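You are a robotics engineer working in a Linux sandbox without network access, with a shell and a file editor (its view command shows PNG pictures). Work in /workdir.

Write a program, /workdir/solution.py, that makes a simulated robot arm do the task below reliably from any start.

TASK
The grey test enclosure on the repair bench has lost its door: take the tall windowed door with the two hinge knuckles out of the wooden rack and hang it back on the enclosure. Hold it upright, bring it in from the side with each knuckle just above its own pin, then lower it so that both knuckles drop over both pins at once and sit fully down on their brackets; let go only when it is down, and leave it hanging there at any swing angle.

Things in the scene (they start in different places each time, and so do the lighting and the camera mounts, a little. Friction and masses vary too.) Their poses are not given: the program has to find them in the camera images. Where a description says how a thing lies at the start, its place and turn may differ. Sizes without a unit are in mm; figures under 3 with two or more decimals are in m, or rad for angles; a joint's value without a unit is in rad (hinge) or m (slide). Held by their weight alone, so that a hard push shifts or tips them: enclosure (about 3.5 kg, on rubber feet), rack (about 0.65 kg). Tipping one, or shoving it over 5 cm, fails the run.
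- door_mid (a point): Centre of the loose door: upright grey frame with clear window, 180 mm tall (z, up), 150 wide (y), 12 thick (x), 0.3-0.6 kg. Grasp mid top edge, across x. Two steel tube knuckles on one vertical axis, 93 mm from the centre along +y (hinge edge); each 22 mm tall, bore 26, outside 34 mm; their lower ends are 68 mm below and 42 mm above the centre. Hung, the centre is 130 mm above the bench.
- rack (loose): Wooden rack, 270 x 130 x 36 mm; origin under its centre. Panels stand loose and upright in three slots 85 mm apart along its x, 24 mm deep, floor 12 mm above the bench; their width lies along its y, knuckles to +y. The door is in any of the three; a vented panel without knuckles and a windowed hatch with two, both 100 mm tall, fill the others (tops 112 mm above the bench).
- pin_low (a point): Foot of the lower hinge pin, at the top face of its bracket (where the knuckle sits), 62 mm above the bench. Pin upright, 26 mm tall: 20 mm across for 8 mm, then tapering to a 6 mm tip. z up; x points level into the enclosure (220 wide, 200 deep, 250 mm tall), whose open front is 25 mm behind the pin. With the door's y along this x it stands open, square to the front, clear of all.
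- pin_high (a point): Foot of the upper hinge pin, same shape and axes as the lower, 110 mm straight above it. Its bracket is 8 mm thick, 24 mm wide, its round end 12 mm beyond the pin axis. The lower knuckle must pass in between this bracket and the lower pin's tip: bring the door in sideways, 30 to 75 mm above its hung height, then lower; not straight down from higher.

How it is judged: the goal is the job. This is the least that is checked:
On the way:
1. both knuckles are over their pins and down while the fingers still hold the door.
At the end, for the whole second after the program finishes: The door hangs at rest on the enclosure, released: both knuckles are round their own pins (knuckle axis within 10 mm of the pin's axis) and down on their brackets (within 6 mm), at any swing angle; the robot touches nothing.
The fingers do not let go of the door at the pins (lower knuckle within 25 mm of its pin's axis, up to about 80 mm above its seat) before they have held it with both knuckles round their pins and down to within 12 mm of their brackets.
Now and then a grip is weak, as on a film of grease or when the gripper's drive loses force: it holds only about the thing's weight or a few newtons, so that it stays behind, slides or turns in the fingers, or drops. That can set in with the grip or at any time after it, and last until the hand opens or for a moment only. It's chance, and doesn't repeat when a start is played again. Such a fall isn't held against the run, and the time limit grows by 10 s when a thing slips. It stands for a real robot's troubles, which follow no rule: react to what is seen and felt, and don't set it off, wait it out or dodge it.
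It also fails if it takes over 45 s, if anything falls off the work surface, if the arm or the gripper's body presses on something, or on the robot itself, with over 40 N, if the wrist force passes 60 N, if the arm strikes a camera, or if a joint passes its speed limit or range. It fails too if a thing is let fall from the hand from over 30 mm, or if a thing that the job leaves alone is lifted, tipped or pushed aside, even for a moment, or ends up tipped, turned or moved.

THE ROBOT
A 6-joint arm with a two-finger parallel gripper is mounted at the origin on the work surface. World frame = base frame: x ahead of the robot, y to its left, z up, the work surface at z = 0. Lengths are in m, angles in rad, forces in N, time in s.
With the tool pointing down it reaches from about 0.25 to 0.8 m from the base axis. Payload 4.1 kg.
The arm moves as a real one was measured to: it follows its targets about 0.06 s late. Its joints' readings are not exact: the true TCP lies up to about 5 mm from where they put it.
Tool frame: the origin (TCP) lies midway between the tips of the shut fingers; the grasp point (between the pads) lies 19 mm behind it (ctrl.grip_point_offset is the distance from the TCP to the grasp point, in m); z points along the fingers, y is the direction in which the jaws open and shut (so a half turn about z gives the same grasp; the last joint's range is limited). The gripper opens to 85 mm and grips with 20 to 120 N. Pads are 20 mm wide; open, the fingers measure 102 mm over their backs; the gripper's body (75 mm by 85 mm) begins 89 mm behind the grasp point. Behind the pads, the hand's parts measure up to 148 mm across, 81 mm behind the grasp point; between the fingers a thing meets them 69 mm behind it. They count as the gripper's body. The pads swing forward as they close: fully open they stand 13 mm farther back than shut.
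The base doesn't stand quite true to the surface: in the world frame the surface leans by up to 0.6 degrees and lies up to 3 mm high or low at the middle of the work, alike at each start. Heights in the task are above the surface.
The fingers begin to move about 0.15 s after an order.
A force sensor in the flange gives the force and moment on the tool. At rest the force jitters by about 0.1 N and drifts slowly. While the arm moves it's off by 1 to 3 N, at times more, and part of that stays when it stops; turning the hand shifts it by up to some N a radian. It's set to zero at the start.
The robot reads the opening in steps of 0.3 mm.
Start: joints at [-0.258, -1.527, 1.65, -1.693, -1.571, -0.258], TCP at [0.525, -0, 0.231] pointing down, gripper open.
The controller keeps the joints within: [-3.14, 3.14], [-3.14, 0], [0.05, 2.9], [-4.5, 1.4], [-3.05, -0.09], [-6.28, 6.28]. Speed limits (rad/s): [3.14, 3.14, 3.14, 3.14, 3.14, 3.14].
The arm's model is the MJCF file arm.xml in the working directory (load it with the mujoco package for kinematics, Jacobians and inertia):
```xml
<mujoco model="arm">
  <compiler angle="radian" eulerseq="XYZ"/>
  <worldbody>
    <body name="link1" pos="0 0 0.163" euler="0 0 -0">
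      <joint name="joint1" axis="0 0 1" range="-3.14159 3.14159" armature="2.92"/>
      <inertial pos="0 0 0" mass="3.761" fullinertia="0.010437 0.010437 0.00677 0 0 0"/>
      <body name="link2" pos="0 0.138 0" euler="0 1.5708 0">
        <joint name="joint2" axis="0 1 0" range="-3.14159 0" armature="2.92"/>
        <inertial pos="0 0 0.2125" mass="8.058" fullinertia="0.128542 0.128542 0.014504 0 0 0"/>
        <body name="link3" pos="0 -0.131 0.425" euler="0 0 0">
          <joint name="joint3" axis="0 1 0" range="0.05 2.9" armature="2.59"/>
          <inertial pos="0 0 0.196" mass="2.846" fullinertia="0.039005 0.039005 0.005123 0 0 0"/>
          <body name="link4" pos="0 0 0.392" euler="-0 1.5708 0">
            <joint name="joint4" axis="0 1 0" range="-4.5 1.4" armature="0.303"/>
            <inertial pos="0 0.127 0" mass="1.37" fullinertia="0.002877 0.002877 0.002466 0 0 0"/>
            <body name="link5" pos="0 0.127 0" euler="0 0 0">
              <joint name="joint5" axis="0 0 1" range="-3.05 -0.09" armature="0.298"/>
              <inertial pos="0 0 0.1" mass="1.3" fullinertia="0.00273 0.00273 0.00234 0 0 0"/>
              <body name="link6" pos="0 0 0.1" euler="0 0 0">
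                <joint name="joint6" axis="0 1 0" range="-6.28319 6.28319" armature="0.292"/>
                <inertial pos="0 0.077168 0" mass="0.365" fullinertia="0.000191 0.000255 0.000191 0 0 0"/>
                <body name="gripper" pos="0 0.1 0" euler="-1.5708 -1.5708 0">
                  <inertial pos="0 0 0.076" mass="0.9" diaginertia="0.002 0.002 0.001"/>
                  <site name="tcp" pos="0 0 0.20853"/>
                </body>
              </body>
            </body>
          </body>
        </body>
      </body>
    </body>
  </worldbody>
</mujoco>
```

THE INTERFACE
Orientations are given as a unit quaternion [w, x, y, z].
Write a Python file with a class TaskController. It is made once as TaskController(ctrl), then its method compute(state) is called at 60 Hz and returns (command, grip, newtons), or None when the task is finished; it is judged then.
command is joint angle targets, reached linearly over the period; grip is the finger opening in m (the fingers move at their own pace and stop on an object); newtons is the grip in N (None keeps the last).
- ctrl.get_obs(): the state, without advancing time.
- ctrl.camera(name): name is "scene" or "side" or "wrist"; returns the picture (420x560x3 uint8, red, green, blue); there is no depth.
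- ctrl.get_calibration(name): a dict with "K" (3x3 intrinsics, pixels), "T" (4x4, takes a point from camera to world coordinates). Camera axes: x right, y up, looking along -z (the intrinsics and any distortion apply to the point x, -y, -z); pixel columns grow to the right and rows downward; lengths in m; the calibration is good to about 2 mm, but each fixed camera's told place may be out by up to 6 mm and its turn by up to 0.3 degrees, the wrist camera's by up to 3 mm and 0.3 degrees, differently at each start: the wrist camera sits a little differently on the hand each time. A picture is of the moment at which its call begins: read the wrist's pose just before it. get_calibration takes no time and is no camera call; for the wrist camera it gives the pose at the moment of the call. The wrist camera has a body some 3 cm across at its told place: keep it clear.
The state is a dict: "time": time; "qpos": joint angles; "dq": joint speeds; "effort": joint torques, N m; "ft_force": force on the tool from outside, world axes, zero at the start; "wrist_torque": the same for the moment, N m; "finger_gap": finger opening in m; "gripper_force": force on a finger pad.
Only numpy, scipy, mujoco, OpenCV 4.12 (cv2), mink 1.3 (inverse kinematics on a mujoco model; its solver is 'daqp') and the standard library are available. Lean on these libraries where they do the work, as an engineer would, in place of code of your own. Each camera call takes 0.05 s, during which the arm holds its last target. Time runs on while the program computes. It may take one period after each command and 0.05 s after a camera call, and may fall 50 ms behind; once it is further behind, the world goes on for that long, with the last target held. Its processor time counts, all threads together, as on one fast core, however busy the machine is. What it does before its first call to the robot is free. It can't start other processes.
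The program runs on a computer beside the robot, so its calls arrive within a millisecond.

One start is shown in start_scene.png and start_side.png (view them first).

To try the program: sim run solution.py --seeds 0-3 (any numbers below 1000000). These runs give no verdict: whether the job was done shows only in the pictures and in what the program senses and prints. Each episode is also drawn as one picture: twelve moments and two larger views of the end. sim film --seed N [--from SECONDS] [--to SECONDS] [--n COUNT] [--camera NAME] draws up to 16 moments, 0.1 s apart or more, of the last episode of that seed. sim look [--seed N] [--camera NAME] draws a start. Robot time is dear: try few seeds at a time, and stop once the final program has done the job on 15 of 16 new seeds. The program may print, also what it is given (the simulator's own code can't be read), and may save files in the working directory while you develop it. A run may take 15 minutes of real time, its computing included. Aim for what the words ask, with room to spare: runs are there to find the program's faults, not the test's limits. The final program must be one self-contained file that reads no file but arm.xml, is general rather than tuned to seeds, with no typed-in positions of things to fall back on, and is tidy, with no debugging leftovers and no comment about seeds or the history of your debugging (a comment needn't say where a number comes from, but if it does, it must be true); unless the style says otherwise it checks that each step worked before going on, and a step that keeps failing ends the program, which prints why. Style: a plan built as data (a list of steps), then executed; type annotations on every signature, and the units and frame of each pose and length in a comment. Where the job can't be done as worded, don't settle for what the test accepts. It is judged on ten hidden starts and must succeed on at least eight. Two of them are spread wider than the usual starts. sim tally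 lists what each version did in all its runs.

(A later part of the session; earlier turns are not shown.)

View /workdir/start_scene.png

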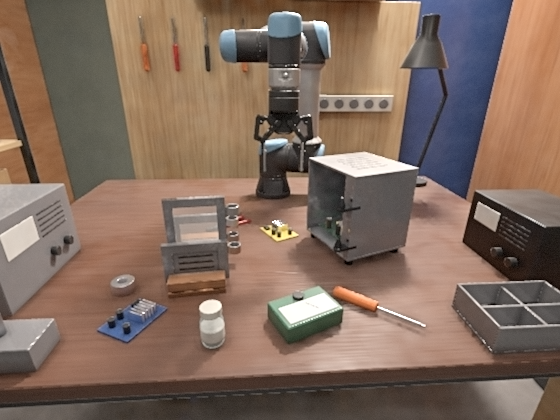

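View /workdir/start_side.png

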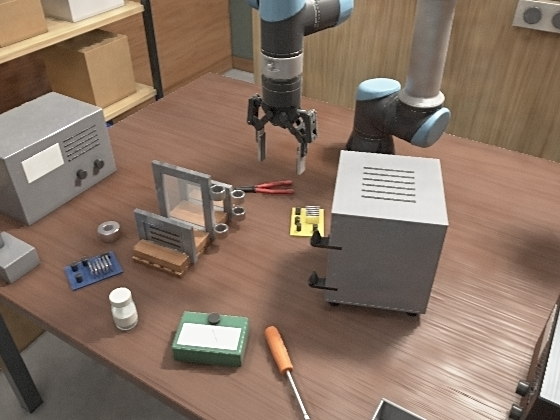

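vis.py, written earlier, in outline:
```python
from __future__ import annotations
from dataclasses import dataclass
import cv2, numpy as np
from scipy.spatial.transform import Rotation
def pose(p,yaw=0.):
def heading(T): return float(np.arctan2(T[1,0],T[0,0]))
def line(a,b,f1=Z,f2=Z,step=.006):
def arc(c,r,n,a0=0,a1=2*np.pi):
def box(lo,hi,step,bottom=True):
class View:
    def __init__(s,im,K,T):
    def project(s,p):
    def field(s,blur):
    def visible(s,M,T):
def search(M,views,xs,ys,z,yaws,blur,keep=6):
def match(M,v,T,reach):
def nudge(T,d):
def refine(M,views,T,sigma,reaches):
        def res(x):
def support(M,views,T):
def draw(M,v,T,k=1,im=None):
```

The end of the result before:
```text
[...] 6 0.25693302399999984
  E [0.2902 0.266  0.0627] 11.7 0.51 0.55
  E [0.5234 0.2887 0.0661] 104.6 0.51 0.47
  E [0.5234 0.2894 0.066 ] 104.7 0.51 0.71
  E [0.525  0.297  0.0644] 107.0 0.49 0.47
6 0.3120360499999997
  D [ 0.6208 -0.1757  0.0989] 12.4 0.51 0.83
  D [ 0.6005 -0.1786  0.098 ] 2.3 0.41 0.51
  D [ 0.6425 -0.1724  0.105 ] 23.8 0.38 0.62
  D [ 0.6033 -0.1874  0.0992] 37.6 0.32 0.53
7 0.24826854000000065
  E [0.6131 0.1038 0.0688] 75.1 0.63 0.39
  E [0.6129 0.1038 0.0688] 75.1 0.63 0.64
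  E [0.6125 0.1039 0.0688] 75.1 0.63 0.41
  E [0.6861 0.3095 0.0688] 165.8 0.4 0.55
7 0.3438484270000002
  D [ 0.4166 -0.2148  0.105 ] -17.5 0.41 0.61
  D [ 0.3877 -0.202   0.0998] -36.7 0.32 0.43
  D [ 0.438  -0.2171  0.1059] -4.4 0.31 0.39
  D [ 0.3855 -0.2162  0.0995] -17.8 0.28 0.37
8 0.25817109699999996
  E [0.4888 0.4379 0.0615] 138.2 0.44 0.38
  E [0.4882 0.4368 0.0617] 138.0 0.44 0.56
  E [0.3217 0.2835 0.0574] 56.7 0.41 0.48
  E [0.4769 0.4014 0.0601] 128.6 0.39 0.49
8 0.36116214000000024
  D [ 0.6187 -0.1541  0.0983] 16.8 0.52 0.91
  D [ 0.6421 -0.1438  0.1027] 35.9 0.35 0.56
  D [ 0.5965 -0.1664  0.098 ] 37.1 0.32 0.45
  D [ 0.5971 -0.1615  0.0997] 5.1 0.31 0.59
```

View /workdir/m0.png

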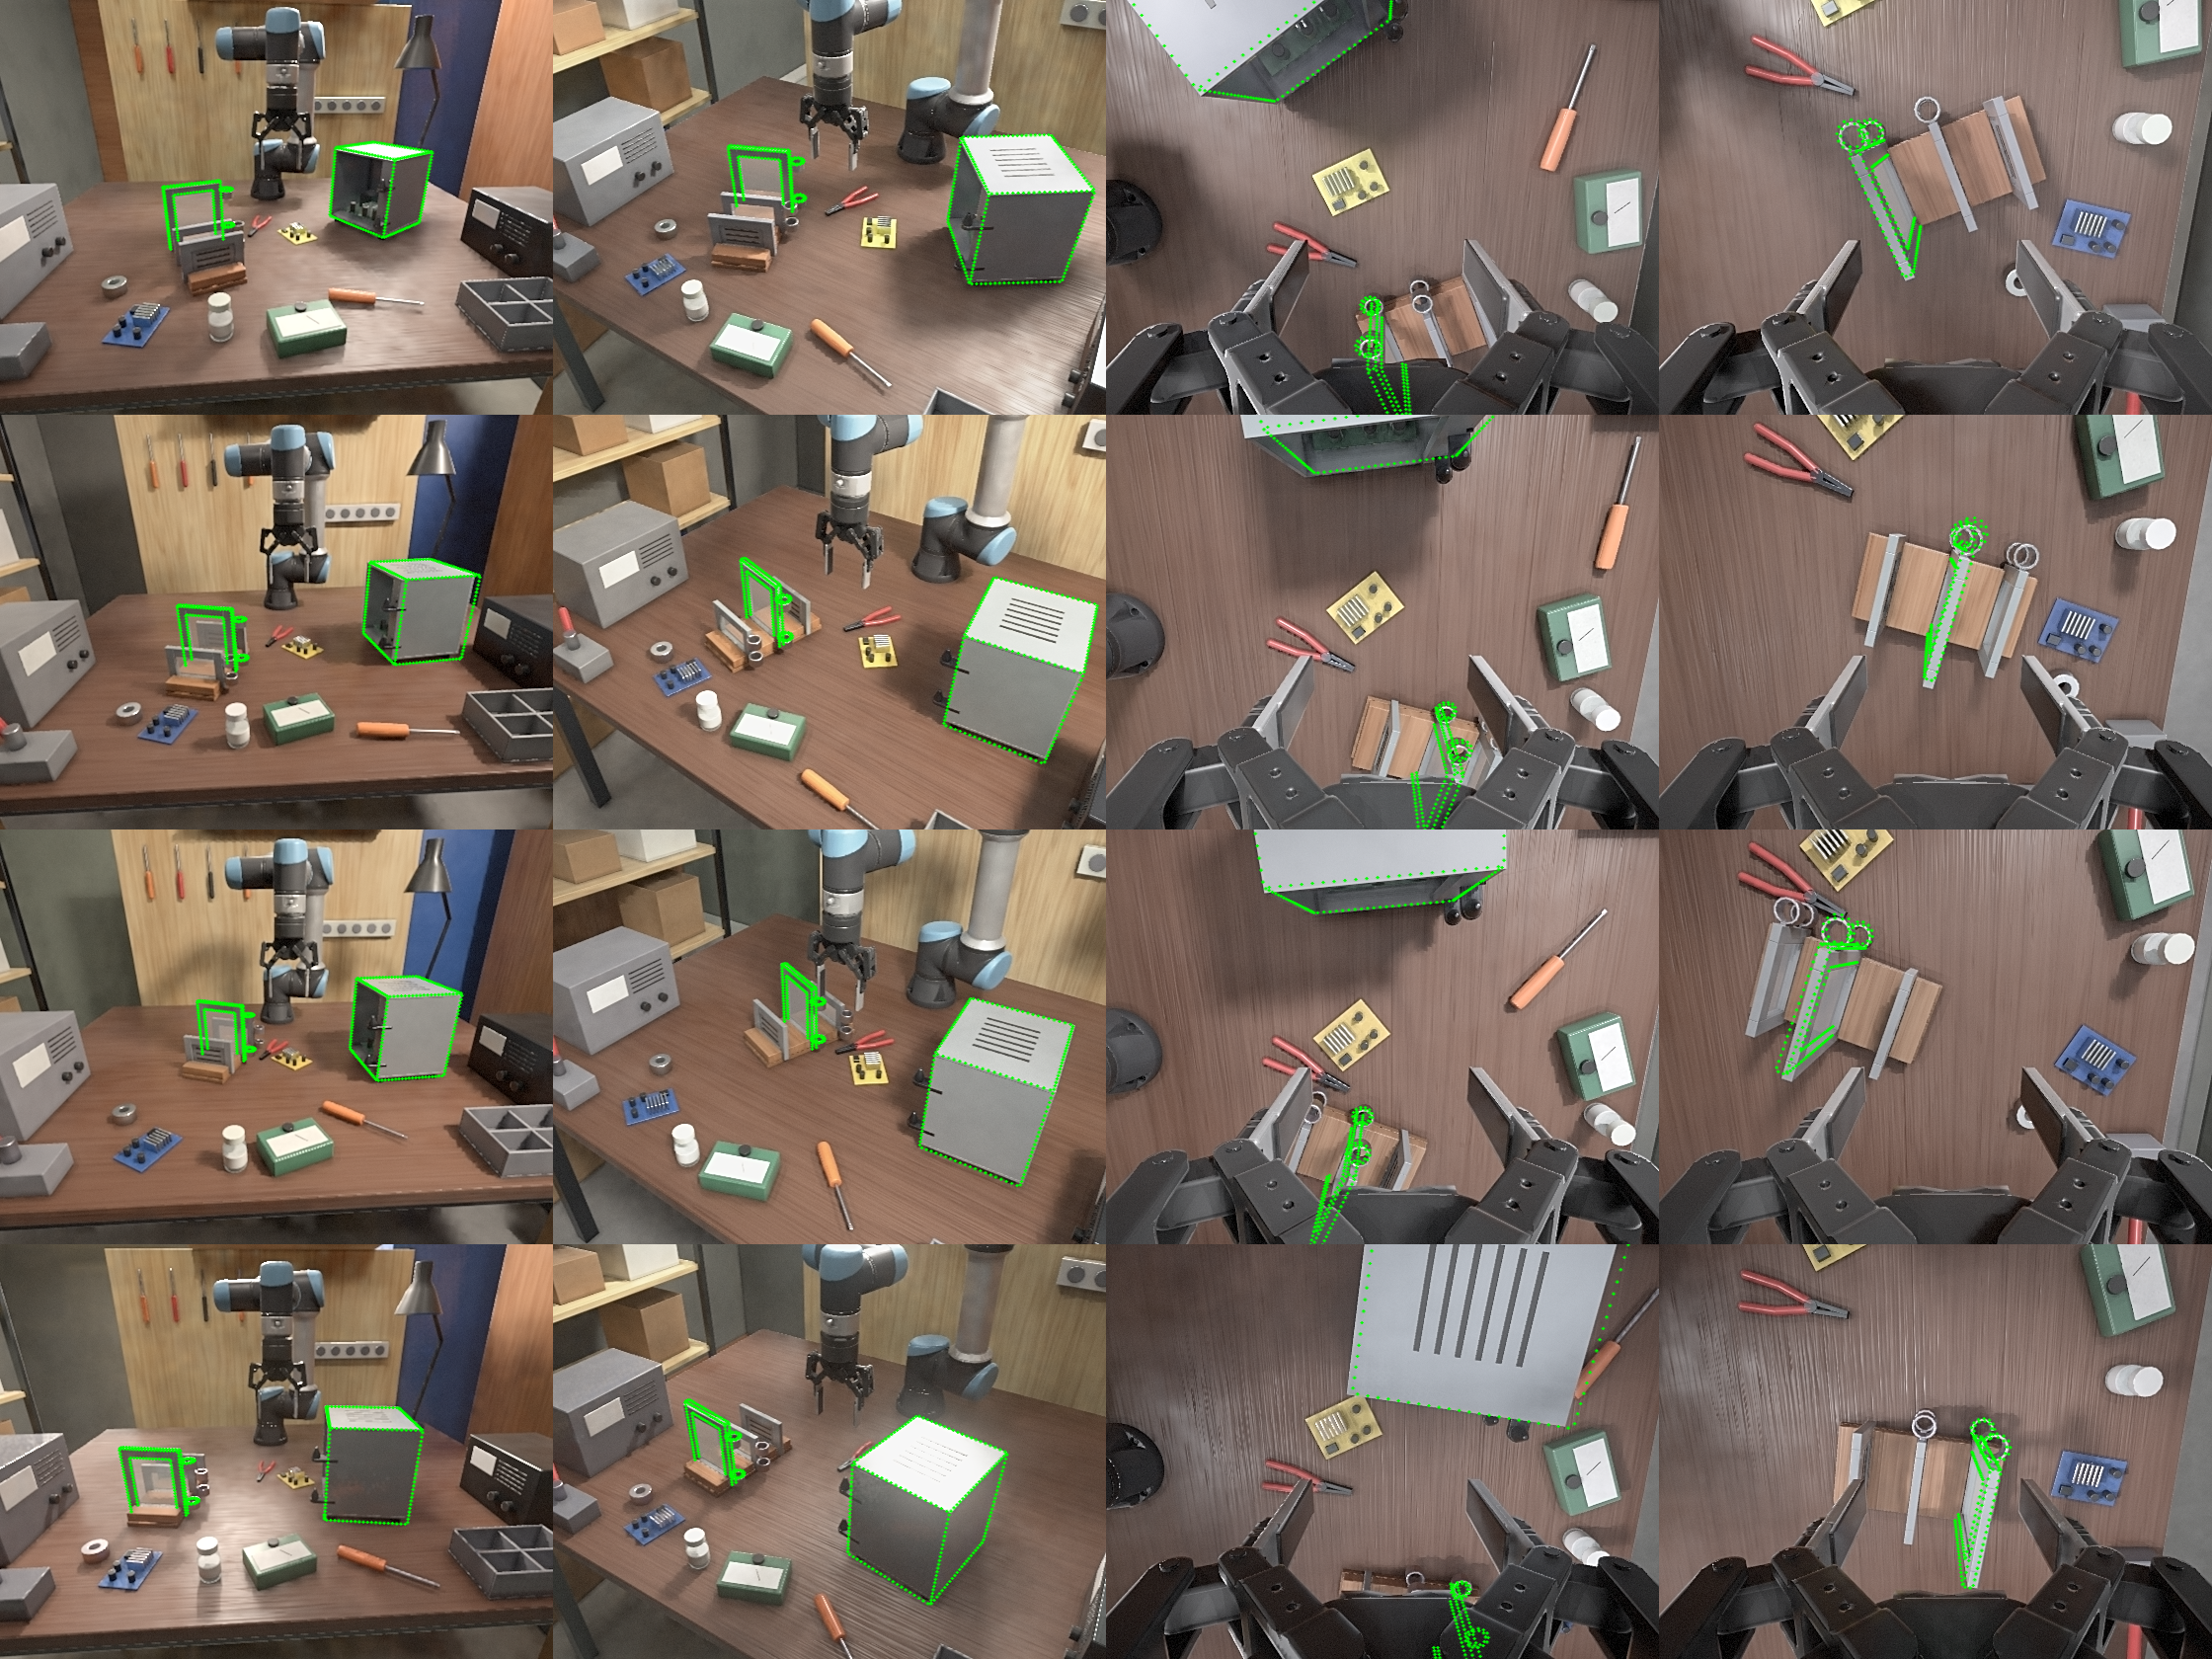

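```bash
cd /workdir; cat vis.py base.py - > probe2.py <<'E'
class TaskController(Base):
    tag='p2'
    def view(s,n):
        s.shot(n);h=s.shots[-1];return View(h['im'],h['K'],h['T'])
    def run(s):
        V=[s.view('scene'),s.view('side')];yield
        B=box([.025,-.0115,.012-.062],[.225,.2085,.25-.062],.04)
        TE=search(B,V,np.arange(.25,.85,.01),np.arange(-.05,.5,.01),.062,np.radians(np.arange(60,150,5)),3)[0][1]
        B=box([.025,-.0115,.012-.062],[.225,.2085,.25-.062],.006)
        TE,sc=refine(B,V,TE,[.02,.02,.005,0,0,.1],[7,5,3])
        yield from s.move(down([.5,0,.40],0),.8)
        yield from s.move(TE@down([.06,.10,.36],0),1.4);yield from s.wait(.3);v=s.view('wrist')
        TE,sc=refine(B,[v],TE,[.02,.02,.005,0,0,.1],[14,7,3,2]);print(TE[:3,3],sc);s.shots[-1]['E']=TE
        yield from s.move(TE@down([-.08,.04,.26],0),1.);yield from s.wait(.3);s.shot('wrist')
        yield from s.move(TE@down([-.08,.0,.19],0),.6);yield from s.wait(.3);s.shot('wrist')
        yield from s.move(TE@down([-.08,.0,.26],0),.5)
        yield from s.move(down([.53,-.2,.36],np.pi/2),1.3);yield from s.wait(.3);V.append(s.view('wrist'))
        TD=search(door(.03),V,np.arange(.3,.85,.008),np.arange(-.45,.05,.008),.102,np.radians(np.arange(-60,61,6)),2.5)[0][1]
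        D=door(.004);TD,sc=refine(D,V[2:],TD,[.02,.02,.003,0,0,.1],[7,5,3,2]);print(TD[:3,3],sc)
        yield from s.move(TD@down([0,0,.14],np.pi/2),1.);yield from s.wait(.3);v=s.view('wrist')
        TD,sc=refine(D,[v],TD,[.02,.02,.003,.01,.02,.1],[7,5,3,2]);print(TD[:3,3],sc);s.shots[-1]['D']=TD
        TD=pose((TD@[0,0,.09,1])[:3]-[0,0,.09],heading(TD));s.grip=.045
        yield from s.move(TD@down([0,0,.057],np.pi/2),.8);yield from s.wait(.3);s.shot('wrist')
        s.grip=0;s.N=100;yield from s.wait(1.);s.shot('wrist')
        yield from s.move(TD@down([0,0,.057+.12],np.pi/2),1.2);yield from s.wait(.4);s.shot('wrist');s.shot('side')
E
sim run probe2.py --seeds 1-3
```

```text
seed 1: ran (13.91 s, 0.24 s of it while the program computed)
  peaks (forces smoothed over 0.04 s; joint_speed as a share of its limit): {'wrist_N': 5.3, 'joint_speed': 0.63}
  printed:
    [0.4925735  0.29261336 0.0683637 ] 0.6486477782805142
    [ 0.48828357 -0.23454001  0.10153269] 0.6638939590130644
    [ 0.48876028 -0.23440162  0.10075809] 0.7543355492099735
    46054
seed 2: ran (13.9 s, 0.23 s of it while the program computed)
  peaks (forces smoothed over 0.04 s; joint_speed as a share of its limit): {'wrist_N': 4.84, 'joint_speed': 0.43}
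  printed:
    [0.5634279  0.25726742 0.06803784] 0.6971157474291628
    [ 0.55594596 -0.22467272  0.10172728] 0.723002055102999
    [ 0.55473418 -0.22462133  0.10244891] 0.7977929417526546
    62628
seed 3: ran (13.91 s, 0.24 s of it while the program computed)
  peaks (forces smoothed over 0.04 s; joint_speed as a share of its limit): {'wrist_N': 5.65, 'joint_speed': 0.46}
  printed:
    [0.57832434 0.21966219 0.06882372] 0.6788946804187304
    [ 0.40385364 -0.19422241  0.10145738] 0.4081779801287494
    [ 0.40625407 -0.19770118  0.10110046] 0.7541535363566939
    61854
seed 1 drawn, picture: /workdir/pics/film_12_1.png
seed 2 drawn, picture: /workdir/pics/film_12_2.png
seed 3 drawn, picture: /workdir/pics/film_12_3.png
3 run
```

```bash
cd /workdir; i=1; for n in 46054 62628 61854; do mv d/p2_$n.pkl d/c$i.pkl; i=$((i+1)); done; python -c "
import cv2,numpy as np,pickle
S=[pickle.load(open(f'd/c{i}.pkl','rb'))[0] for i in range(1,4)]
cv2.imwrite(f'm.png',np.vstack([np.hstack([s[j]['im'][...,::-1] for s in S]) for j in (2,3,4,6,9)]))
np.set_printoptions(precision=3,suppress=True,linewidth=150)
for i in (1,3):
  L=pickle.load(open(f'd/c{i}.pkl','rb'))[1]
  for st,T in L[-200::8]: print(round(st['time'],2),T[:3,3],st['ft_force'],st['wrist_torque'],round(st['finger_gap'],4),round(st['gripper_force'],1))
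"
```

View /workdir/m.png

```text
9.09 [ 0.488 -0.234  0.203] [-0.307  5.033  0.041] [ 0.02  -0.009 -0.009] 0.0517 0.0
9.22 [ 0.488 -0.234  0.178] [1.342 5.834 0.362] [ 0.027  0.001 -0.001] 0.045 0.0
9.36 [ 0.489 -0.234  0.162] [-0.357  4.55  -0.413] [ 0.025 -0.003 -0.   ] 0.045 0.0
9.49 [ 0.489 -0.234  0.158] [ 0.193  5.513 -0.652] [ 0.022 -0.009 -0.009] 0.045 0.0
9.62 [ 0.489 -0.234  0.158] [0.186 5.414 0.904] [ 0.037  0.002 -0.002] 0.045 0.0
9.76 [ 0.489 -0.234  0.158] [-0.002  5.532  0.769] [ 0.036  0.005 -0.009] 0.045 0.0
9.94 [ 0.489 -0.234  0.158] [0.026 5.718 0.661] [ 0.042 -0.003 -0.005] 0.045 0.0
10.07 [ 0.489 -0.234  0.158] [0.146 5.478 0.689] [ 0.029  0.    -0.002] 0.0365 0.0
10.21 [ 0.489 -0.234  0.158] [-0.245  5.411  1.971] [ 0.13  -0.287 -0.007] 0.0165 1.2
10.34 [ 0.489 -0.234  0.158] [0.889 6.283 4.845] [ 0.304 -0.323 -0.016] 0.0076 101.5
10.47 [ 0.489 -0.234  0.158] [0.664 6.138 4.802] [ 0.309 -0.326 -0.01 ] 0.0076 101.5
10.61 [ 0.489 -0.234  0.158] [0.725 6.276 4.946] [ 0.305 -0.332 -0.007] 0.0076 101.5
10.74 [ 0.489 -0.234  0.158] [1.017 6.11  5.077] [ 0.302 -0.329 -0.023] 0.0076 101.5
10.93 [ 0.489 -0.234  0.158] [0.748 6.002 5.006] [ 0.311 -0.32  -0.019] 0.0076 101.5
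11.06 [ 0.489 -0.234  0.16 ] [ 0.6    5.975 -4.658] [ 0.114 -0.34  -0.024] 0.0076 100.4
11.19 [ 0.489 -0.234  0.168] [ 0.49   6.062 -4.786] [ 0.14  -0.376 -0.026] 0.0076 100.4
11.32 [ 0.489 -0.234  0.185] [ 0.322  6.926 -5.332] [ 0.064 -0.219 -0.018] 0.0076 100.5
11.46 [ 0.489 -0.234  0.208] [ 0.34   5.269 -4.913] [ 0.007 -0.003 -0.012] 0.0076 100.5
11.59 [ 0.489 -0.234  0.233] [-1.38   5.701 -4.476] [-0.007 -0.009 -0.007] 0.0076 100.5
11.72 [ 0.489 -0.234  0.255] [-0.283  4.491 -3.843] [-0.015 -0.012 -0.01 ] 0.0076 100.5
11.86 [ 0.489 -0.234  0.27 ] [-0.544  5.379 -3.098] [-0.013 -0.009 -0.004] 0.0076 100.5
11.99 [ 0.489 -0.234  0.277] [ 0.596  4.615 -3.834] [-0.012 -0.006 -0.004] 0.0076 100.5
12.12 [ 0.489 -0.234  0.278] [ 0.409  5.041 -4.337] [-0.001 -0.011 -0.001] 0.0076 100.5
12.26 [ 0.489 -0.234  0.278] [-0.029  5.529 -4.189] [-0.013 -0.015 -0.005] 0.0076 100.5
12.39 [ 0.489 -0.234  0.278] [ 0.294  5.128 -4.47 ] [-0.015 -0.005 -0.003] 0.0076 100.5
9.09 [ 0.405 -0.196  0.203] [-0.583  0.176  0.1  ] [-0.02   0.018  0.022] 0.0517 0.0
9.22 [ 0.406 -0.197  0.178] [-1.079  0.316 -0.757] [-0.     0.017  0.026] 0.045 0.0
9.36 [ 0.406 -0.198  0.162] [-1.849 -0.151 -0.761] [-0.017  0.019  0.013] 0.045 0.0
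9.49 [ 0.406 -0.198  0.158] [-1.133 -0.43  -0.456] [-0.023  0.012  0.015] 0.045 0.0
9.62 [ 0.406 -0.198  0.158] [-0.868  0.14   0.042] [-0.     0.02   0.003] 0.045 0.0
9.76 [ 0.406 -0.198  0.158] [-0.895 -0.076  0.167] [-0.009  0.017 -0.002] 0.045 0.0
9.94 [ 0.406 -0.198  0.158] [-0.872 -0.058  0.319] [-0.009  0.02   0.008] 0.045 0.0
10.07 [ 0.406 -0.198  0.158] [-0.832  0.105 -0.076] [-0.008  0.019  0.015] 0.0365 0.0
10.21 [ 0.406 -0.198  0.158] [-1.07  -0.037  0.064] [-0.004  0.022  0.007] 0.0165 0.0
10.34 [ 0.406 -0.198  0.158] [-1.137  0.517  5.155] [ 0.234 -0.015  0.028] 0.0076 101.8
10.47 [ 0.406 -0.198  0.158] [-1.197  0.396  5.14 ] [ 0.21  -0.017  0.032] 0.0076 101.7
10.61 [ 0.406 -0.198  0.158] [-0.761  0.58   5.336] [ 0.225 -0.021  0.024] 0.0076 101.7
10.74 [ 0.406 -0.198  0.158] [-0.821  0.528  5.373] [ 0.213 -0.026  0.019] 0.0076 101.7
10.93 [ 0.406 -0.198  0.158] [-1.143  0.625  5.226] [ 0.215 -0.019  0.026] 0.0076 101.7
11.06 [ 0.406 -0.198  0.16 ] [-1.713  0.109 -4.699] [-0.015  0.078  0.007] 0.0076 100.5
11.19 [ 0.406 -0.198  0.169] [-1.019  0.876 -5.724] [-0.027  0.033  0.014] 0.0076 100.6
11.32 [ 0.406 -0.198  0.186] [-1.572  0.038 -6.561] [-0.024  0.026  0.01 ] 0.0076 100.6
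11.46 [ 0.406 -0.198  0.209] [-2.278 -0.388 -5.678] [-0.024  0.034  0.006] 0.0076 100.6
11.59 [ 0.406 -0.198  0.234] [-1.467 -0.132 -5.138] [-0.035  0.018 -0.003] 0.0076 100.6
11.72 [ 0.406 -0.198  0.255] [-1.162  0.452 -4.734] [-0.036  0.029  0.008] 0.0076 100.6
11.86 [ 0.406 -0.198  0.27 ] [-0.763  0.302 -5.348] [-0.025  0.026  0.019] 0.0076 100.6
11.99 [ 0.406 -0.198  0.277] [-0.815  0.249 -4.839] [-0.033  0.009  0.006] 0.0076 100.6
12.12 [ 0.406 -0.198  0.278] [-1.329 -0.139 -4.956] [-0.03   0.02  -0.004] 0.0076 100.6
12.26 [ 0.406 -0.198  0.278] [-0.849 -0.104 -5.016] [-0.035  0.026  0.007] 0.0076 100.6
12.39 [ 0.406 -0.198  0.278] [-1.085 -0.053 -5.26 ] [-0.033  0.027  0.011] 0.0076 100.6
```

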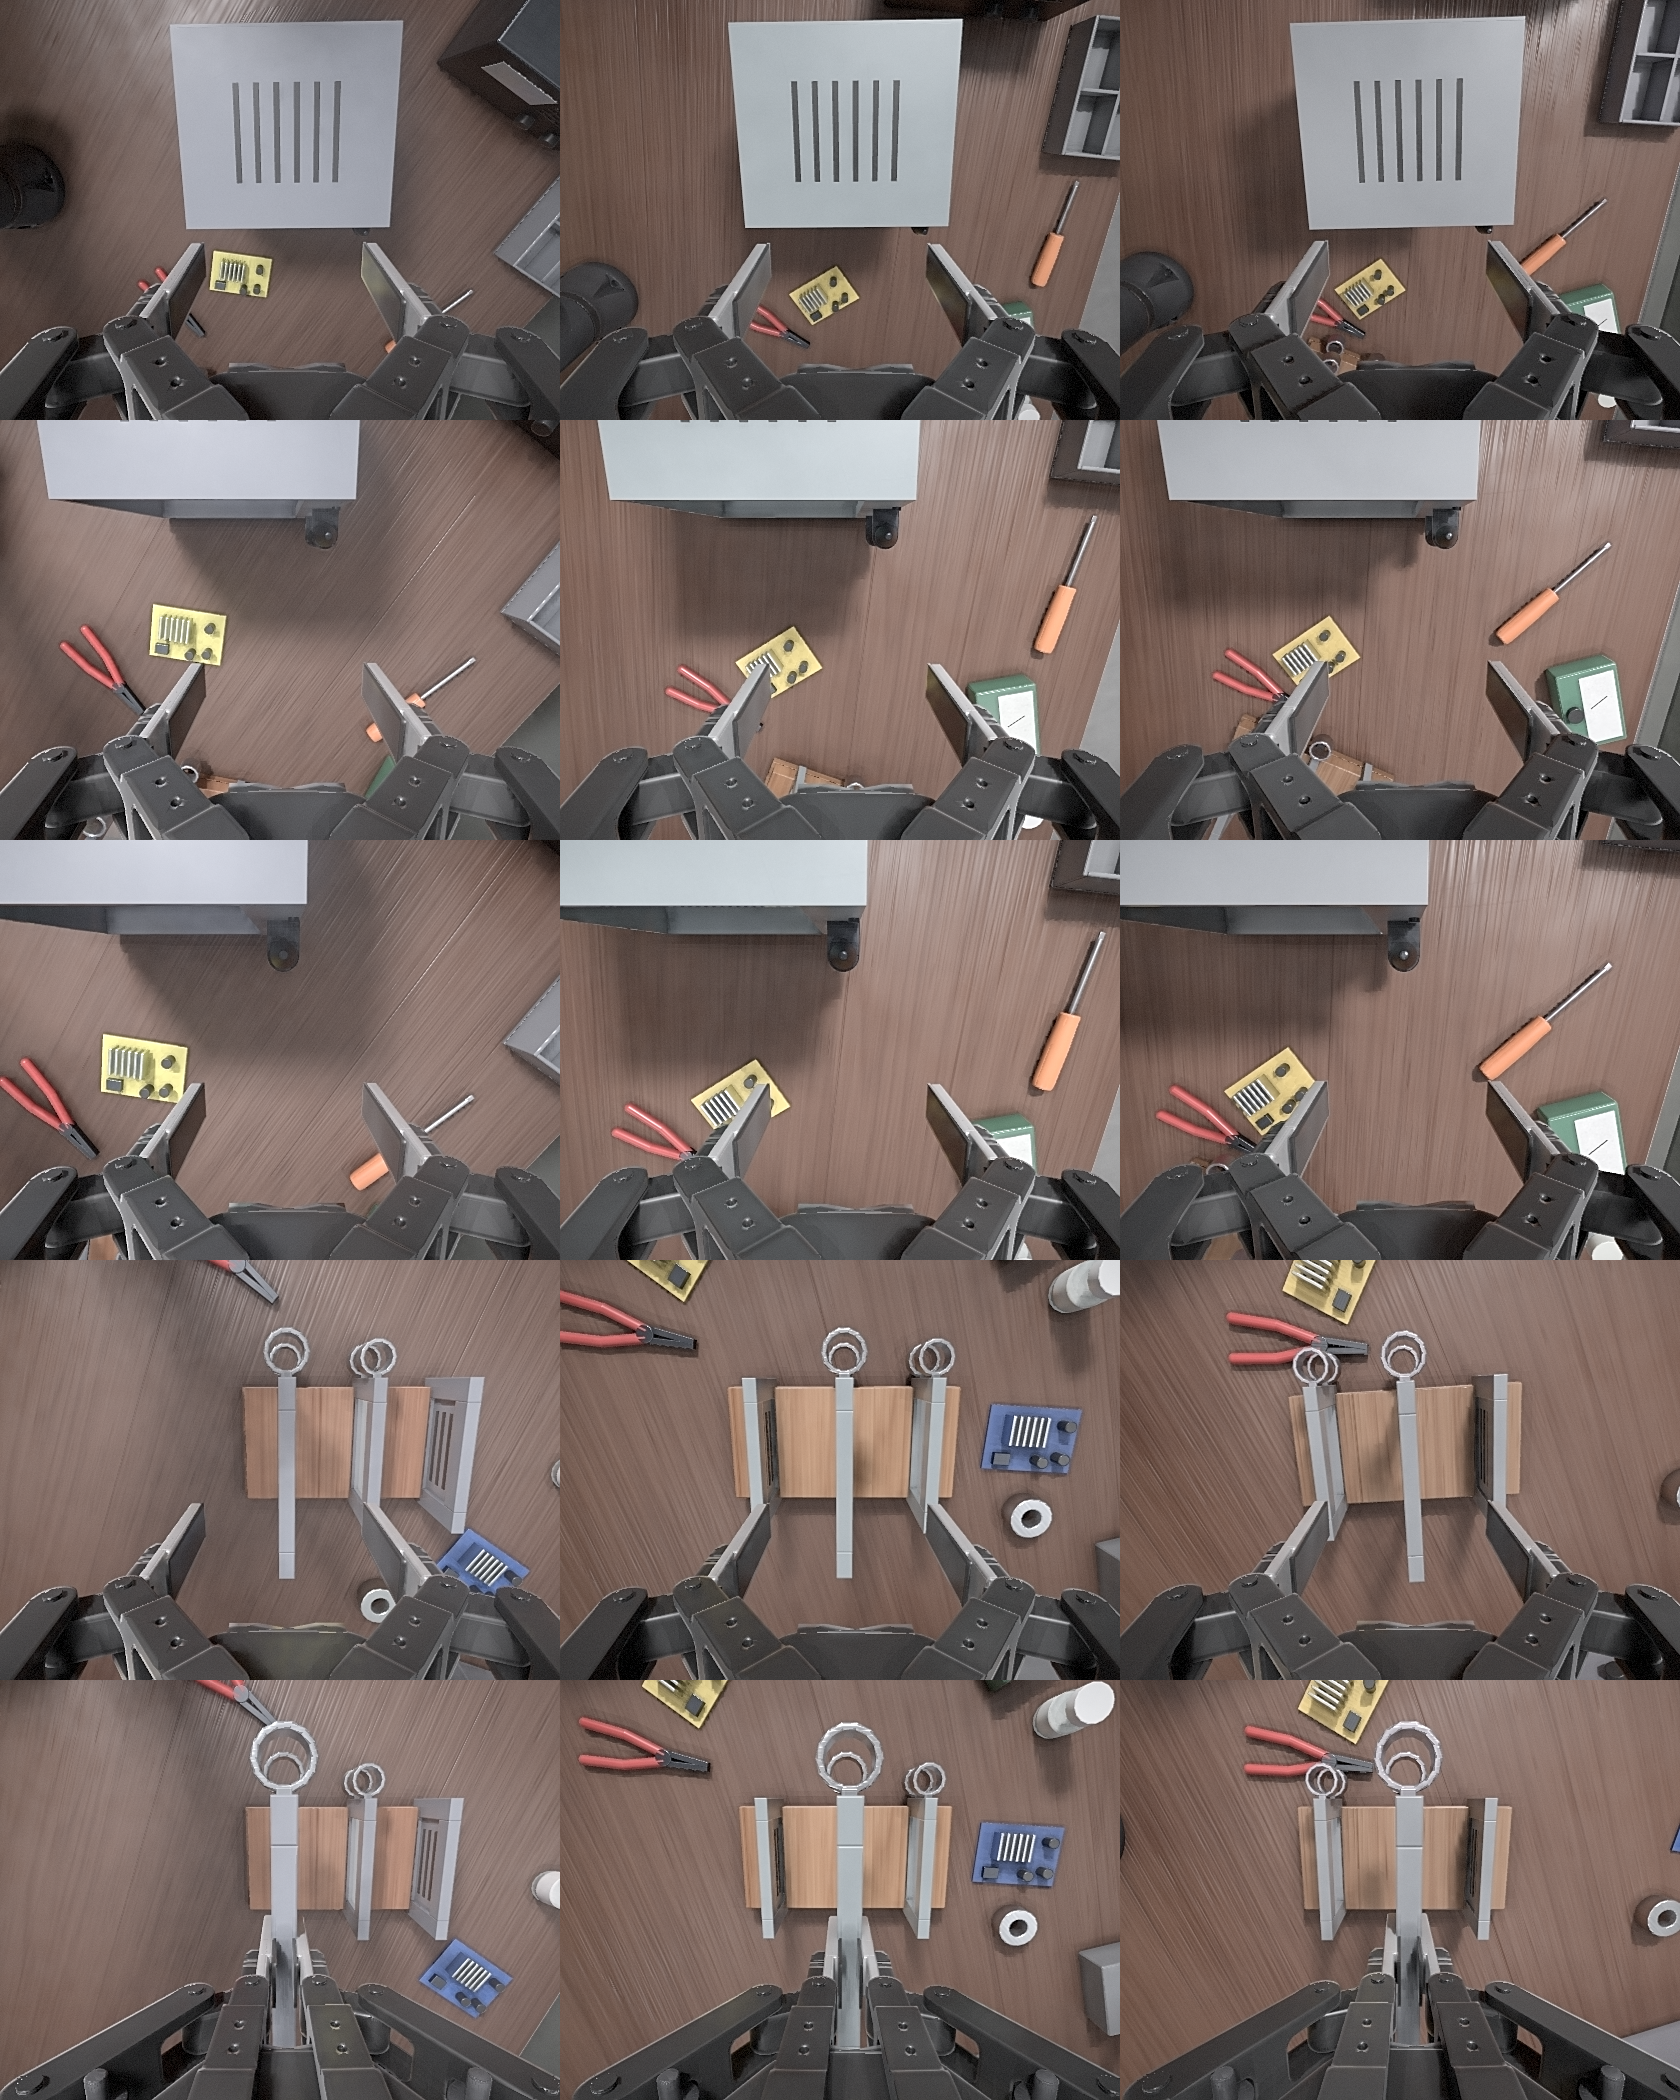

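```bash
cd /workdir; cat > t2.py <<'E'
from vis import *
import pickle
from scipy.optimize import least_squares
np.set_printoptions(precision=4,suppress=True,linewidth=150)
def model(g):
    H,y0,zb,x0,x1,pitch,w=g
    E=[box([.025,y0,zb-.062],[.225,y0+.22,H-.062],.005,False)]
    for k in range(6):
        for s in (-1,1):
            y=y0+.11+(k-2.5)*pitch+s*w/2;E.append(line([x0,y,H-.062],[x1,y,H-.062],step=(x1-x0)/10))
    E+=[arc([0,0,.110],.012,16,np.pi/2,1.5*np.pi),line([0,.012,.11],[.02,.012,.11],step=.003),line([0,-.012,.11],[.02,-.012,.11],step=.003),arc([0,0,.136],.003,8)]
    return np.vstack(E)
rows=[]
for i in (1,2,3):
    S=pickle.load(open(f'd/c{i}.pkl','rb'))[0];V=[View(s['im'],s['K'],s['T']) for s in S]
    M=model([.258,-.012,.008,.075,.175,.02,.006]);T=S[2]['E'].copy();T[2,3]=.06;row=[]
    for j in (2,3,4):
        T,sc=refine(M,[V[j]],T,[.01,.01,.005,.005,.005,.1],[5,3,2,2]);print(i,j,T[:3,3],Rotation.from_matrix(T[:3,:3]).as_euler('ZYX',degrees=True),sc)
        if j==2: row.append(draw(M,V[j],T,2)[:560,300:860])
        else:
            u=V[j].project((T@[0,0,.12,1])[:3]).astype(int);V[j].im=(255*(V[j].im/255)**.6).astype('uint8');row.append(draw(M,V[j],T,5)[max(0,(u[1]-75))*5:,(u[0]-56)*5:][:560,:560])
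    rows.append(np.hstack(row))
cv2.imwrite('m.png',np.vstack(rows))
E
python t2.py
```

View /workdir/m.png

```text
1 2 [0.4922 0.2924 0.0604] [124.0712   0.001   -0.0805] 0.6876070885964531
1 3 [0.4914 0.2922 0.059 ] [124.8817  -0.0824  -0.118 ] 0.41872859025171566
1 4 [0.4927 0.2889 0.0585] [123.9021  -0.193   -0.1954] 0.5980328673445874
2 2 [0.563  0.2573 0.06  ] [96.1737 -0.0119 -0.1124] 0.7278573776677142
2 3 [0.5628 0.2573 0.0583] [97.1588 -0.0449 -0.1337] 0.4345800103825561
2 4 [0.5627 0.2532 0.0566] [96.0594 -0.1026 -0.3886] 0.7124730862157493
3 2 [0.578  0.2196 0.061 ] [95.2623 -0.0072 -0.0899] 0.7228332591075215
3 3 [0.5776 0.2207 0.0598] [96.1976 -0.1005 -0.1171] 0.4335734844299453
3 4 [0.5769 0.2162 0.0586] [94.9967 -0.2538 -0.1199] 0.6334809638731914
```

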